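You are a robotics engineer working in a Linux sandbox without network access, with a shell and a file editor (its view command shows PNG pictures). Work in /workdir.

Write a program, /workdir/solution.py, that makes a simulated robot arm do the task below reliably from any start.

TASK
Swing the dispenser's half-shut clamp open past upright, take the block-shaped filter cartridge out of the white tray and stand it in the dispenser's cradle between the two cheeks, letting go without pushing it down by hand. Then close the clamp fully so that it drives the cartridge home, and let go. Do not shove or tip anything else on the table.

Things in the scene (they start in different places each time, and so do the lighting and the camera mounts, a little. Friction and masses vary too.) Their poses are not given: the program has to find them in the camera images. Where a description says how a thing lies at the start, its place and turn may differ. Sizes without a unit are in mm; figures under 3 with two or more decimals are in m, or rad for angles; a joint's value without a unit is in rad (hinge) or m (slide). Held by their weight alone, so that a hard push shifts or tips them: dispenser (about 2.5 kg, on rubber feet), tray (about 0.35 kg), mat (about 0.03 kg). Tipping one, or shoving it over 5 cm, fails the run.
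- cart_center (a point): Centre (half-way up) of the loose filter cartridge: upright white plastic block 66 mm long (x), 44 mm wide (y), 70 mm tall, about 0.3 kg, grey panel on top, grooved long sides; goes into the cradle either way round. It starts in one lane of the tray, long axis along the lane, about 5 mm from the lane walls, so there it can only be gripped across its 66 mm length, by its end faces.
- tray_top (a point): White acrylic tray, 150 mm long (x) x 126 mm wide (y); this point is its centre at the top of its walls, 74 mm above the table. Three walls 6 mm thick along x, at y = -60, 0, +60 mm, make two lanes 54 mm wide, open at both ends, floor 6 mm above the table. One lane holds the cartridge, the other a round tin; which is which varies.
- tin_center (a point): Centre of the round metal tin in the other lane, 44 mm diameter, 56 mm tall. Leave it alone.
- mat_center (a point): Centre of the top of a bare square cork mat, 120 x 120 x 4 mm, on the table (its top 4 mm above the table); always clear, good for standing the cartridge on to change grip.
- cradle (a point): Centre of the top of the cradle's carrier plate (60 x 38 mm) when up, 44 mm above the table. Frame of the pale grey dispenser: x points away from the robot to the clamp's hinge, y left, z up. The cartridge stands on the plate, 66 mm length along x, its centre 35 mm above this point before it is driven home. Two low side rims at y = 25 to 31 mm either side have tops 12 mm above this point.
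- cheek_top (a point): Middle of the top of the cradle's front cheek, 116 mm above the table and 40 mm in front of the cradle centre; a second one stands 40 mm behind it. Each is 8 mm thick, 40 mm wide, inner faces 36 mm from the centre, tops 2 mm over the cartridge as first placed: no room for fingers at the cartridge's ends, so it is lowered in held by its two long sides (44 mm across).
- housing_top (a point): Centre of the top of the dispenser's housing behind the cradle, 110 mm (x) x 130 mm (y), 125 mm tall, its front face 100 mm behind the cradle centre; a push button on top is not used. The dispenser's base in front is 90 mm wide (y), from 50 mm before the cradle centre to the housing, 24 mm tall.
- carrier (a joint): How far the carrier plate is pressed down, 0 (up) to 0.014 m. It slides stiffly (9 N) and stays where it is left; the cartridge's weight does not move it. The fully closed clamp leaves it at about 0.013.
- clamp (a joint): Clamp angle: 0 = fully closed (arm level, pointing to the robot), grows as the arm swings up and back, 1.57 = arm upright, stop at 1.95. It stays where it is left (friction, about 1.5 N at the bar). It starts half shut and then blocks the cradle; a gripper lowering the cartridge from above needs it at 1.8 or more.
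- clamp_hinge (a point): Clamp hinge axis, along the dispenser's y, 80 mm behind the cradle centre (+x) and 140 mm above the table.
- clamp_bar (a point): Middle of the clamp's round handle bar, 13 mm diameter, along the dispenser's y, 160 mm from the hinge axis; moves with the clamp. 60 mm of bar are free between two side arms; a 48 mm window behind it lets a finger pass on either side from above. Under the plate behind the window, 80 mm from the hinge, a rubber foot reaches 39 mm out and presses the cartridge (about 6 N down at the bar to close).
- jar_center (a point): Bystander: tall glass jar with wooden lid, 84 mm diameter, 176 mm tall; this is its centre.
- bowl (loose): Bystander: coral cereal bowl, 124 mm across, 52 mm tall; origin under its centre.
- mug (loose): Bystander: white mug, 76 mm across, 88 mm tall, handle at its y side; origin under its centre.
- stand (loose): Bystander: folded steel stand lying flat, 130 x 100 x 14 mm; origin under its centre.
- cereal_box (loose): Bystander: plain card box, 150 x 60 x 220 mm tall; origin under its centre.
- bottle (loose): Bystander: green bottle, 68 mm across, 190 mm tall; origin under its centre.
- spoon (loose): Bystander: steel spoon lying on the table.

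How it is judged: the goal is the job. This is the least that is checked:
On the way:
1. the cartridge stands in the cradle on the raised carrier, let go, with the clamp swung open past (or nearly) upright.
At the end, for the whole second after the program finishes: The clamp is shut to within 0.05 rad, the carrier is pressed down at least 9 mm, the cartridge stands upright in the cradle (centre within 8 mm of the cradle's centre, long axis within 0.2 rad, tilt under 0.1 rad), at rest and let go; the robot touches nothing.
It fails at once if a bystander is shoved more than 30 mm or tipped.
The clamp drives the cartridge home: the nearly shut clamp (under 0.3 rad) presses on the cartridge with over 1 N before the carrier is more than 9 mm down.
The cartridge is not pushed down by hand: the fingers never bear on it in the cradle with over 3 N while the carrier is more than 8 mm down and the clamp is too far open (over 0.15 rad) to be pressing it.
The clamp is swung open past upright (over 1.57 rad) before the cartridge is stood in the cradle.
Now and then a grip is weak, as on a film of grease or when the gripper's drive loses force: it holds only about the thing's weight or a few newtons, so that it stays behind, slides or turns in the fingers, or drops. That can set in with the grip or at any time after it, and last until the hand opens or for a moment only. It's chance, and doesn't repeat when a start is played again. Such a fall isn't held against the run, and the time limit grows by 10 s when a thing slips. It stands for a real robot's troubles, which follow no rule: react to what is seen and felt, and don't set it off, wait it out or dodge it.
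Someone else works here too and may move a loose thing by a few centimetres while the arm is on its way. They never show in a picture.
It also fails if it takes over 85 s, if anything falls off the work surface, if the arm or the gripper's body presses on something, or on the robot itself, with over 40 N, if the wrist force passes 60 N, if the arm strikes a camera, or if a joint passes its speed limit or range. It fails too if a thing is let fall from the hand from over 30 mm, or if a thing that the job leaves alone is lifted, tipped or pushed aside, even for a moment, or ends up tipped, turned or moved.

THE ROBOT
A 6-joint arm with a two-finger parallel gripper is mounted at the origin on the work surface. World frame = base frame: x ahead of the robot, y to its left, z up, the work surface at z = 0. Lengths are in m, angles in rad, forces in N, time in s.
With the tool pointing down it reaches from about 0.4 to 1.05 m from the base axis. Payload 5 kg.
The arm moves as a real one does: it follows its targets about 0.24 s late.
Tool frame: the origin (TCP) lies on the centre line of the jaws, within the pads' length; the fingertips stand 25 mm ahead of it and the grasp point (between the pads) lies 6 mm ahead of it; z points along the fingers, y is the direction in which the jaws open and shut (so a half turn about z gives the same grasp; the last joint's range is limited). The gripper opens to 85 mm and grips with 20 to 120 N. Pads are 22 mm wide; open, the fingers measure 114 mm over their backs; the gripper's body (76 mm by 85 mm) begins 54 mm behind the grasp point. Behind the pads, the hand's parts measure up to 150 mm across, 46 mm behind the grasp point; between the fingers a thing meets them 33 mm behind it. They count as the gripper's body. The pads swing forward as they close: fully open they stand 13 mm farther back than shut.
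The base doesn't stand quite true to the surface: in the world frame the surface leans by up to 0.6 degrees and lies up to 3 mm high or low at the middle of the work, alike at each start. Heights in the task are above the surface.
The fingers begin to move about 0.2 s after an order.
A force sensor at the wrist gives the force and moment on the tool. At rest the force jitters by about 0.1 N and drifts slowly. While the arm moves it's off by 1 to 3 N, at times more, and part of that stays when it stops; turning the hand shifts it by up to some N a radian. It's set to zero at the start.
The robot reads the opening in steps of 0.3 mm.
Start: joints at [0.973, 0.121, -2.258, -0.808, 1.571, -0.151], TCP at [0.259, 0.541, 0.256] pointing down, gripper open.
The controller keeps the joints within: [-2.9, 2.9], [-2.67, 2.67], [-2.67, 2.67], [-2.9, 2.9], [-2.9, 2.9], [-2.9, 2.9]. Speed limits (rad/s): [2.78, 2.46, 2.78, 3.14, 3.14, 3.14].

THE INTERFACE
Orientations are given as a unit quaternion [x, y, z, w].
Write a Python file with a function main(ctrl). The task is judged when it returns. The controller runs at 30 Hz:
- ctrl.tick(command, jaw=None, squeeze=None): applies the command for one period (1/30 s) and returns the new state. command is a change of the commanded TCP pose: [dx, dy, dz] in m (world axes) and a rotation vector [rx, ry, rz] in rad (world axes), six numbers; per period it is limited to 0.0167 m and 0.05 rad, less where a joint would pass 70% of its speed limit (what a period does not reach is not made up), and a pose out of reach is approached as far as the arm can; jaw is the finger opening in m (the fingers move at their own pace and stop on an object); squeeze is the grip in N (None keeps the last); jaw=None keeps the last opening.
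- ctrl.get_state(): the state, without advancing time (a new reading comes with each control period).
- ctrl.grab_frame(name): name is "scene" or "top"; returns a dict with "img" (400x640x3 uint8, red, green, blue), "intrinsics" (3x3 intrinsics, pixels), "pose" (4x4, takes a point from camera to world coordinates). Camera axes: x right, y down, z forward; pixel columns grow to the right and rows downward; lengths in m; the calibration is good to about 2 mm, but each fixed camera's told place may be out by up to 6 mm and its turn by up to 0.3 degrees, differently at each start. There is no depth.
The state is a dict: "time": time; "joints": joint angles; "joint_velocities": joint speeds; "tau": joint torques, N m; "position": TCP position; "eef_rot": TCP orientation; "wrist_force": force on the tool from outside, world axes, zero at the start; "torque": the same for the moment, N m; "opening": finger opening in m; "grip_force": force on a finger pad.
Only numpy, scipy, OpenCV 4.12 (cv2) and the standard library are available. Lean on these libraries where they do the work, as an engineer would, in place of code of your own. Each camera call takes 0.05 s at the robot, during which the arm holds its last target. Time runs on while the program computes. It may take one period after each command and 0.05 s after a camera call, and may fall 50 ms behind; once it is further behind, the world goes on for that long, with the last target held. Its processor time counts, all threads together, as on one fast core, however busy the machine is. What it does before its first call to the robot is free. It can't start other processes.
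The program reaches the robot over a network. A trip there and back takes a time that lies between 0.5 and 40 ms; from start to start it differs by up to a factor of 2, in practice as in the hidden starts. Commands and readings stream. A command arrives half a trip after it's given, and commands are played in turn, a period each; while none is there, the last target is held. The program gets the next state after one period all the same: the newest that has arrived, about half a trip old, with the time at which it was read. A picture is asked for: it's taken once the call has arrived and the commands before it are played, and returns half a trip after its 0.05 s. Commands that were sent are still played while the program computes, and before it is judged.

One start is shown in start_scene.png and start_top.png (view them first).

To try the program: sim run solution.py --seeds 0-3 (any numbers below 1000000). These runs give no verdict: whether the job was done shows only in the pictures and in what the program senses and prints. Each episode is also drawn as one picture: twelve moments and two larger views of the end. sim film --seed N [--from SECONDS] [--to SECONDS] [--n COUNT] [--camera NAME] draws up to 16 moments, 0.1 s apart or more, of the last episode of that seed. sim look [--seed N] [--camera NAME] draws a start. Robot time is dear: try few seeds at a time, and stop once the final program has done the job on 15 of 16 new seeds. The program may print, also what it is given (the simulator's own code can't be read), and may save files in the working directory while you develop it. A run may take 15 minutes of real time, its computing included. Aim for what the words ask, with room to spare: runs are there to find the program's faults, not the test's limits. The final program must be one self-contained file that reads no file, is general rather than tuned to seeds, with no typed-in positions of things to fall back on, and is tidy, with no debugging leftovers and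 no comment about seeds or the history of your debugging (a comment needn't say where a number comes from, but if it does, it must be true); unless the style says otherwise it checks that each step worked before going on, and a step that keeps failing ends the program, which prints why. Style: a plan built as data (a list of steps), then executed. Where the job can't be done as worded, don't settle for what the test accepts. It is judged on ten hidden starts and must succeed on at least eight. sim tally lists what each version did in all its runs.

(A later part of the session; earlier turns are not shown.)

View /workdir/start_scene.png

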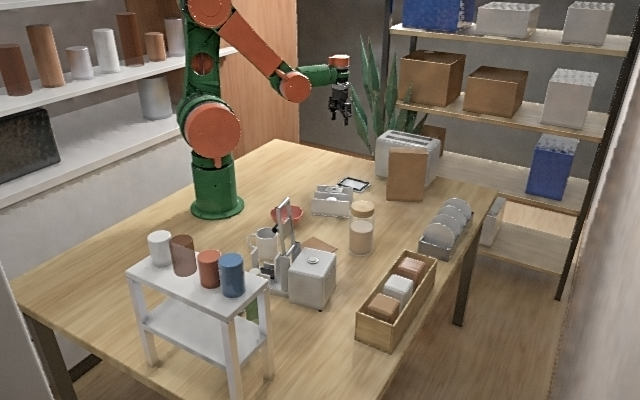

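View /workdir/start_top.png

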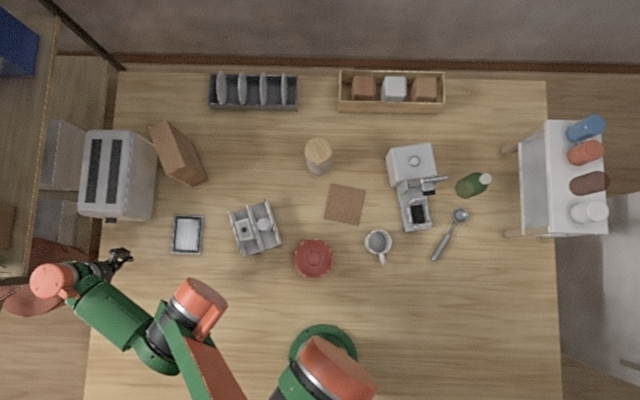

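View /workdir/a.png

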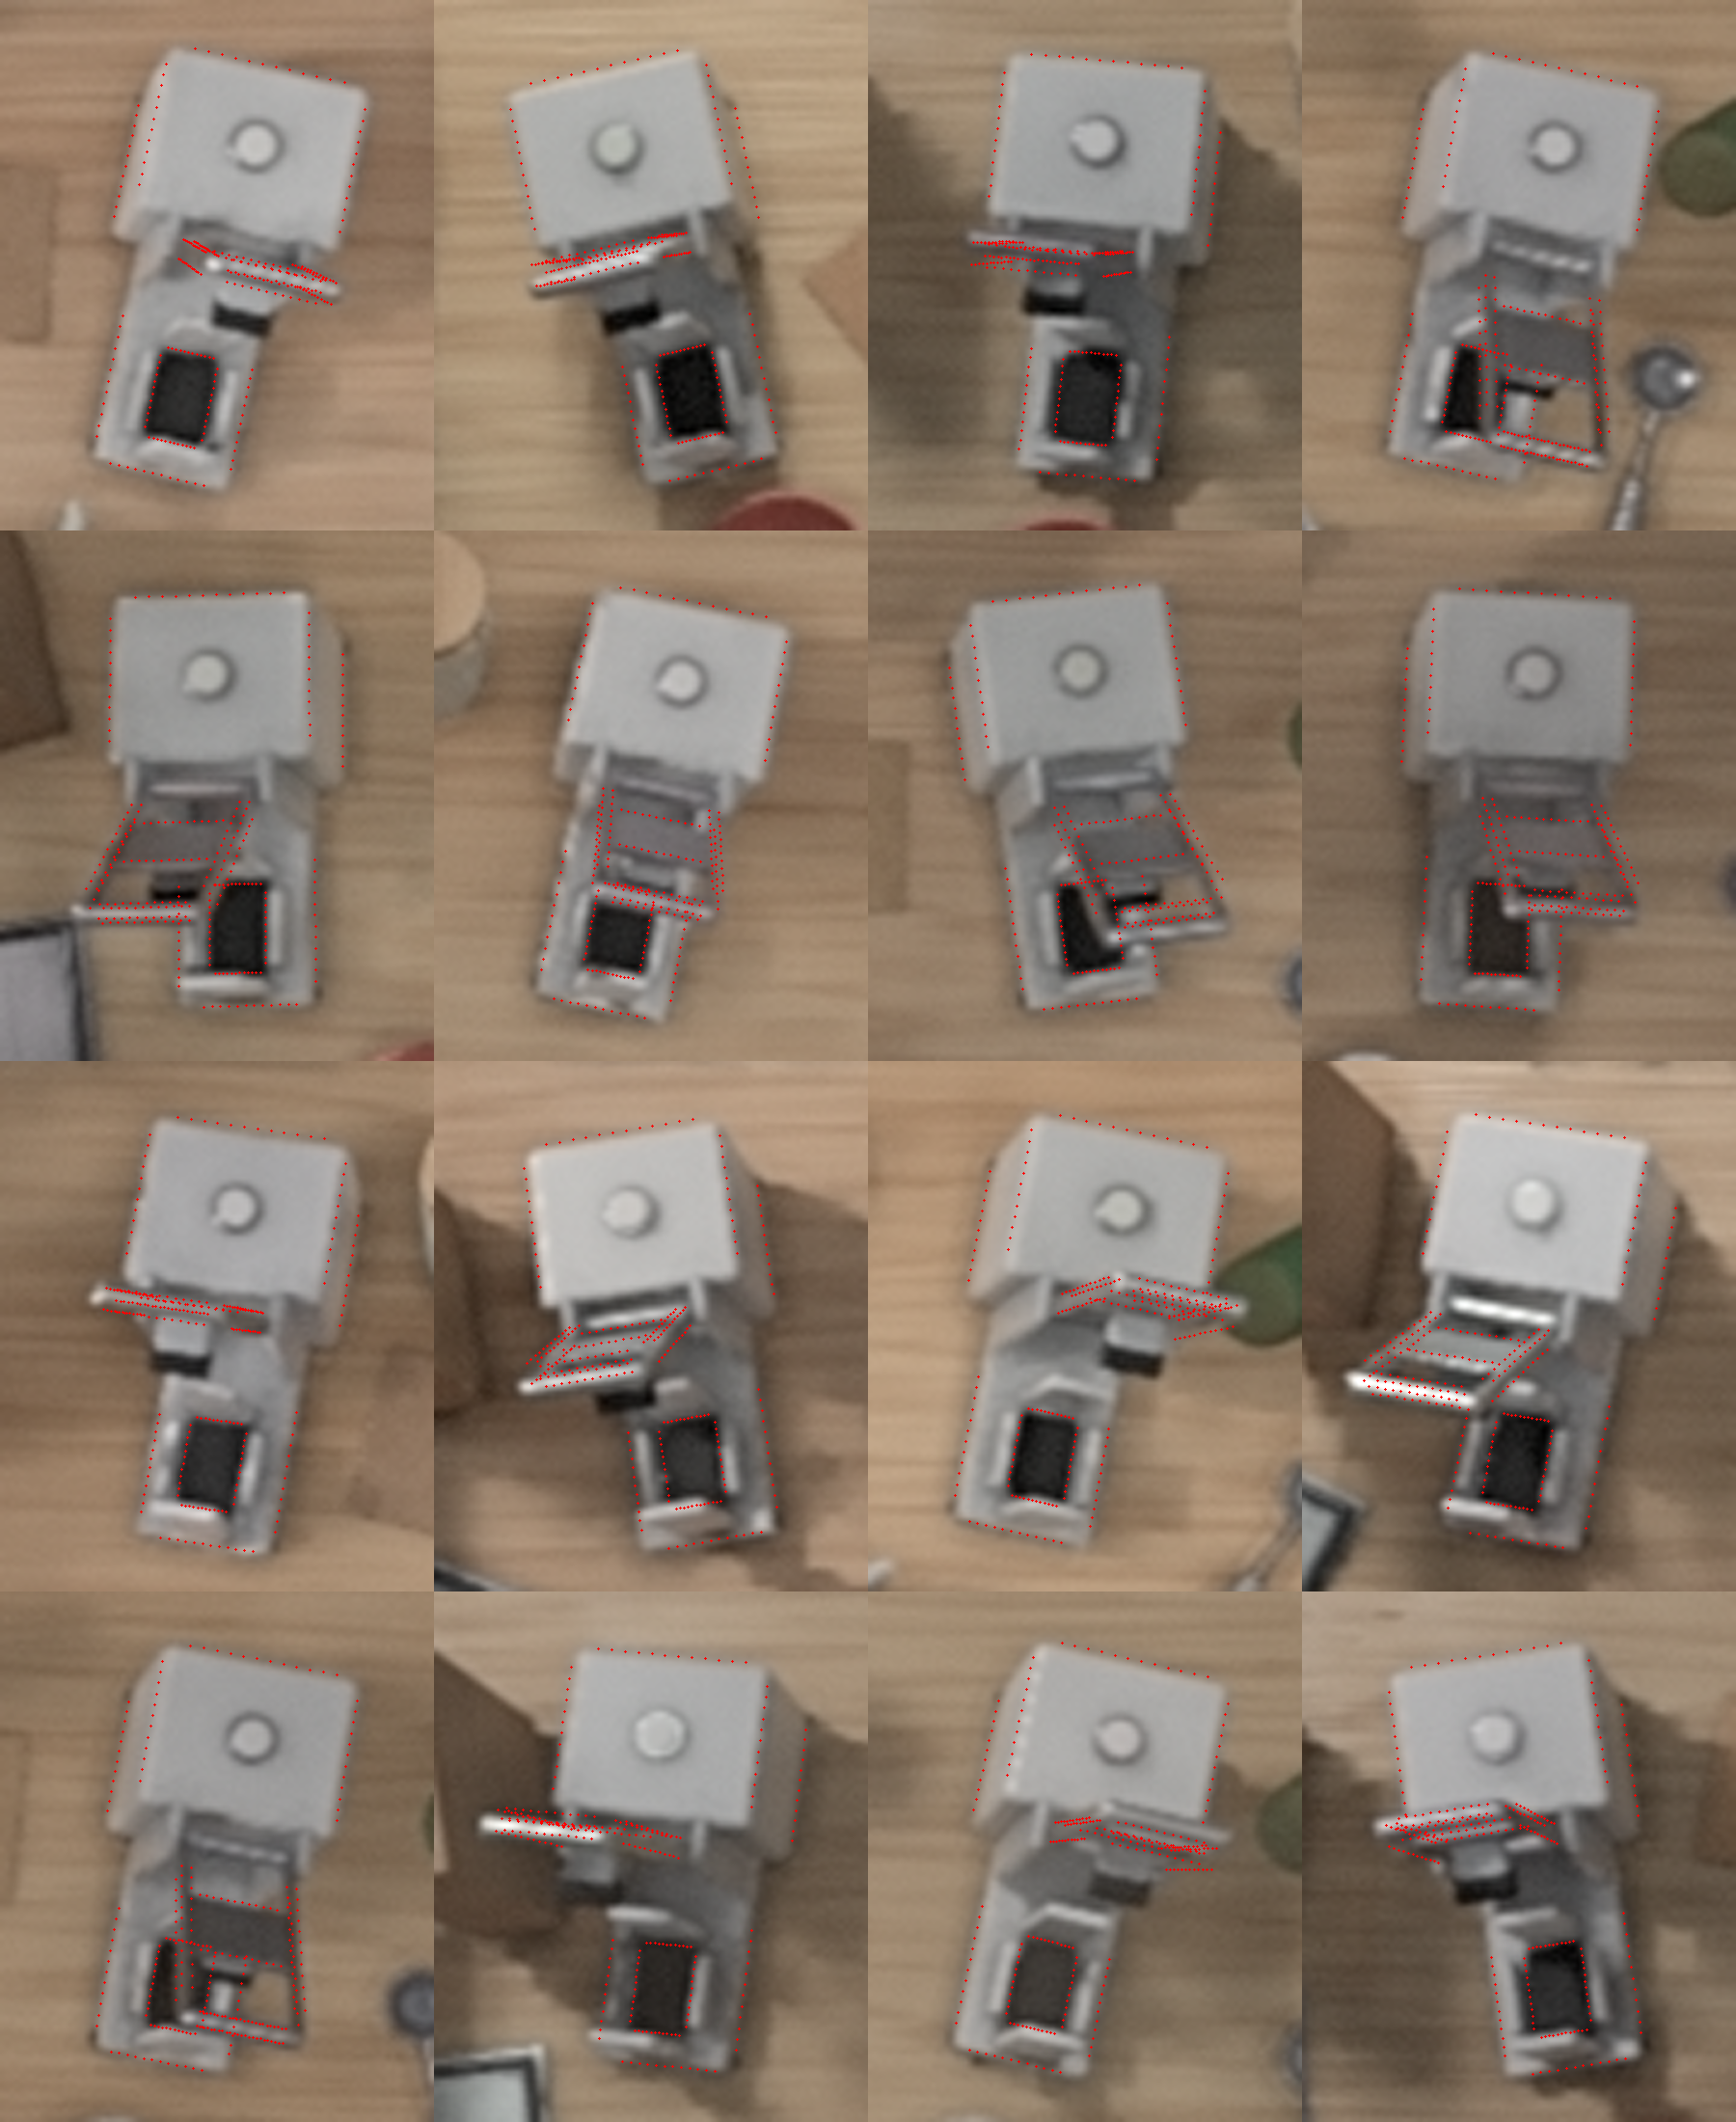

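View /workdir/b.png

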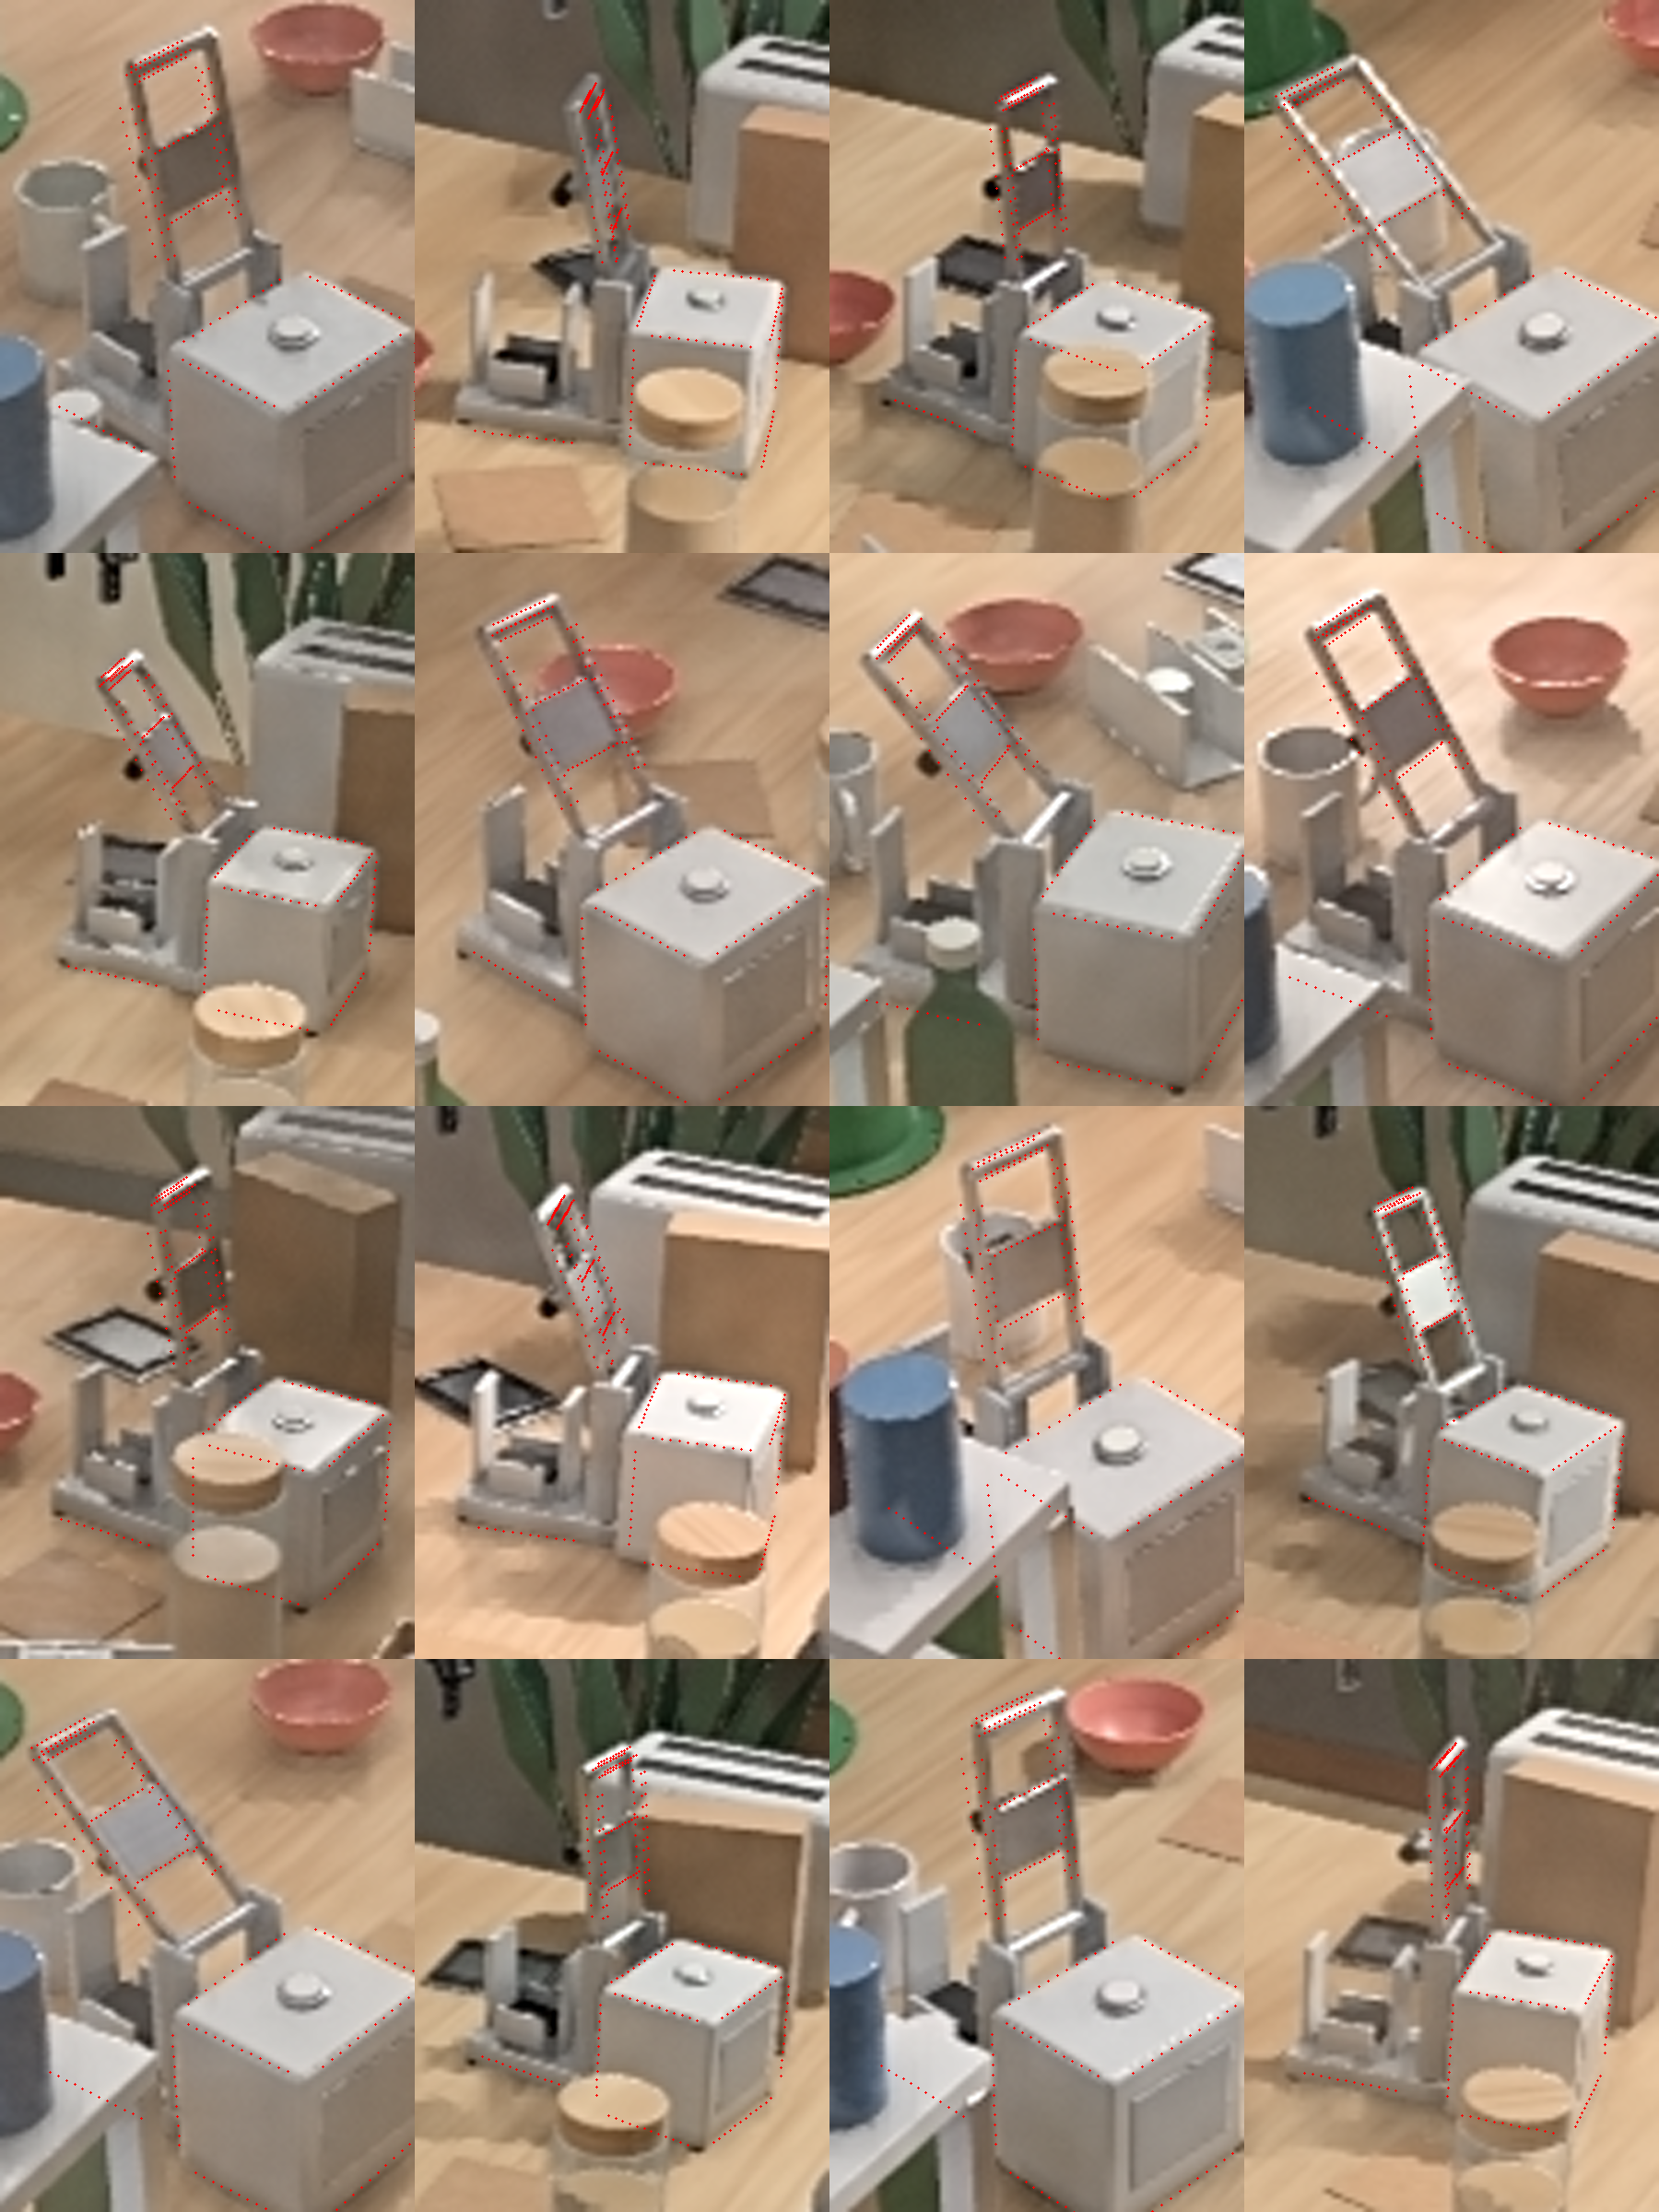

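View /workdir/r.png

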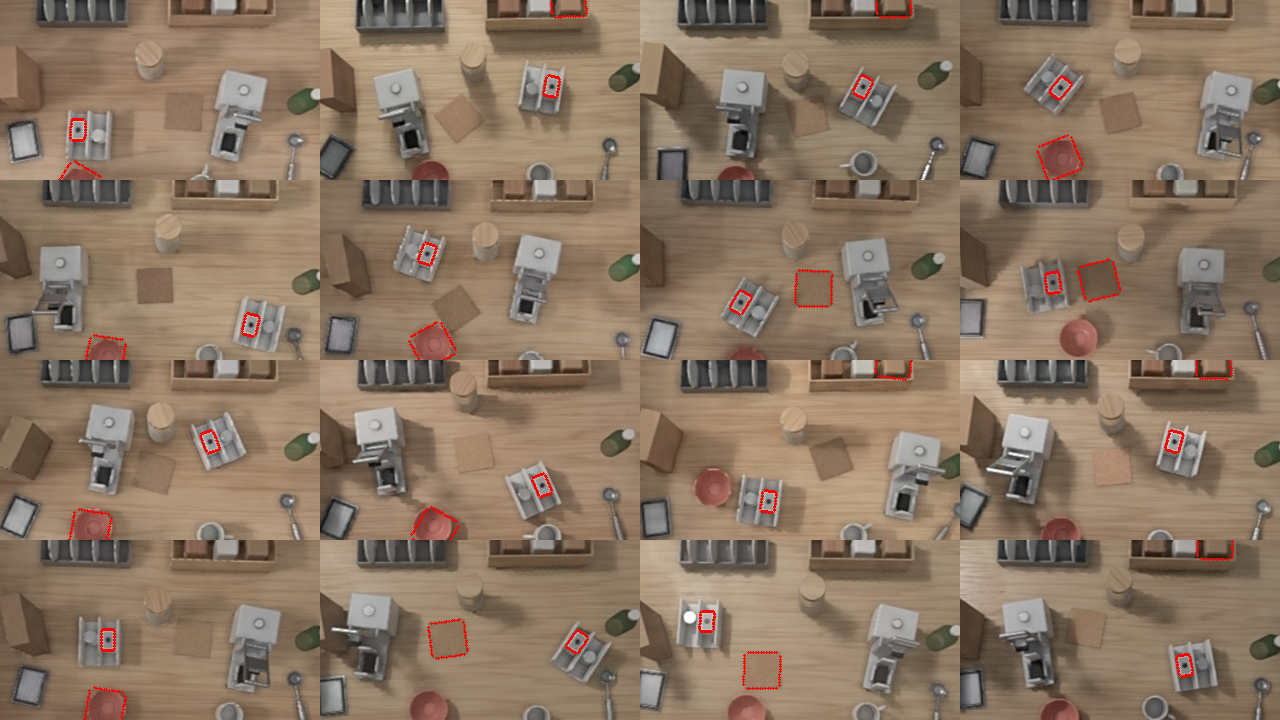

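```bash
cd /workdir; cat > e1.py <<'E'
import numpy as np, pickle
from scipy.spatial.transform import Rotation as Ro
def main(ctrl):
    s=ctrl.get_state(); L=[]; F=[]
    c=dict(p=np.array(s['position']),R=Ro.from_quat(s['eef_rot']),s=s,tag='')
    def tick(p,R,jaw=None):
        s=ctrl.tick(np.r_[p-c['p'],(R*c['R'].inv()).as_rotvec()],jaw=jaw); c.update(p=p,R=R,s=s)
        L.append(dict(s,cp=p,cq=R.as_quat(),tag=c['tag'])); return s
    def down(y): return Ro.from_euler('z',y)*Ro.from_euler('x',np.pi)
    def move(p,R,T,jaw=None):
        p=np.array(p);p0,R0=c['p'],c['R'];rv=(R*R0.inv()).as_rotvec();n=int(T*30)
        for i in range(1,n+1):
            u=i/n;u=u*u*(3-2*u);tick(p0+(p-p0)*u,Ro.from_rotvec(rv*u)*R0,jaw)
    def wait(T,jaw=None):
        for _ in range(int(T*30)):tick(c['p'],c['R'],jaw)
    def snap(): F.append((c['s'],ctrl.grab_frame('top'),ctrl.grab_frame('scene')))
    c['tag']='jaw';wait(1.5,0.0)
    H=.3
    for (x,y),yaw in (((.2,.5),1.12),((.72,.27),1.4),((.43,0.0),1.57),((.76,-.12),0),((.22,-.42),0)):
        c['tag']='move'
        d=np.linalg.norm(c['p'][:2]-(x,y))
        if x==.22: move((.45,-.25,.42),down(yaw),2.0);wait(.5);snap()
        move((x,y,H),down(yaw),.8+d*2.5);wait(.5);snap()
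        move((x,y,.034),down(yaw),1.3);wait(.7)
        f0=np.mean([l['wrist_force'] for l in L[-5:]],0);c['tag']='probe'
        for i in range(120):
            s=tick(c['p']-[0,0,.006/30],c['R'])
            if s['wrist_force'][2]-f0[2]>2:break
        print(x,y,s['position'],c['p'],s['wrist_force']-f0)
        wait(.5);print('  ',c['s']['position'],c['s']['wrist_force']-f0)
        c['tag']='up';move((x,y,H),c['R'],1.2)
    c['tag']='jaw';wait(1.5,0.085)
    pickle.dump((L,F),open('data/e1.pkl','wb'))
E
sim run e1.py --seeds 0; cat > a1.py <<'E'
import pickle,numpy as np,cv2
np.set_printoptions(precision=4,suppress=True,linewidth=200)
L,F=pickle.load(open('data/e1.pkl','rb'))
for l in L[:36:2]+L[-45:-10:2]:print(round(l['time'],3),round(l['opening'],4),round(l['grip_force'],1),end=' | ')
i=[k for k,l in enumerate(L) if l['tag']=='probe'][0]
print()
for l in L[i-62:i+100:2]:print(round(l['time'],3),l['tag'],l['cp'],l['position'],l['wrist_force'],l['torque'])
cv2.imwrite('a.png',np.vstack([np.hstack([f[k]['img'][...,::-1] for f in F[j:j+3]]) for j in (0,3) for k in (1,2)]))
E
python3 a1.py
```

View /workdir/a.png

```text
seed 0: stopped at 7.08 s: the force at the wrist passed 60 N (7.08 s)
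  peaks (forces smoothed over 0.04 s; joint_speed as a share of its limit): {'wrist_N': 60.67, 'joint_speed': 0.44}
  printed:
    0.2 0.5 [0.20016049 0.50033624 0.02534137] [0.2    0.5    0.0234] [-0.51531562 -0.00389753  2.95118481]
seed 0 drawn, picture: /workdir/pics/film_17_0.png
1 run
Traceback (most recent call last):
  File "/workdir/a1.py", line 3, in <module>
    L,F=pickle.load(open('data/e1.pkl','rb'))
                    ~~~~^^^^^^^^^^^^^^^^^^^^
FileNotFoundError: [Errno 2] No such file or directory: 'data/e1.pkl'
```

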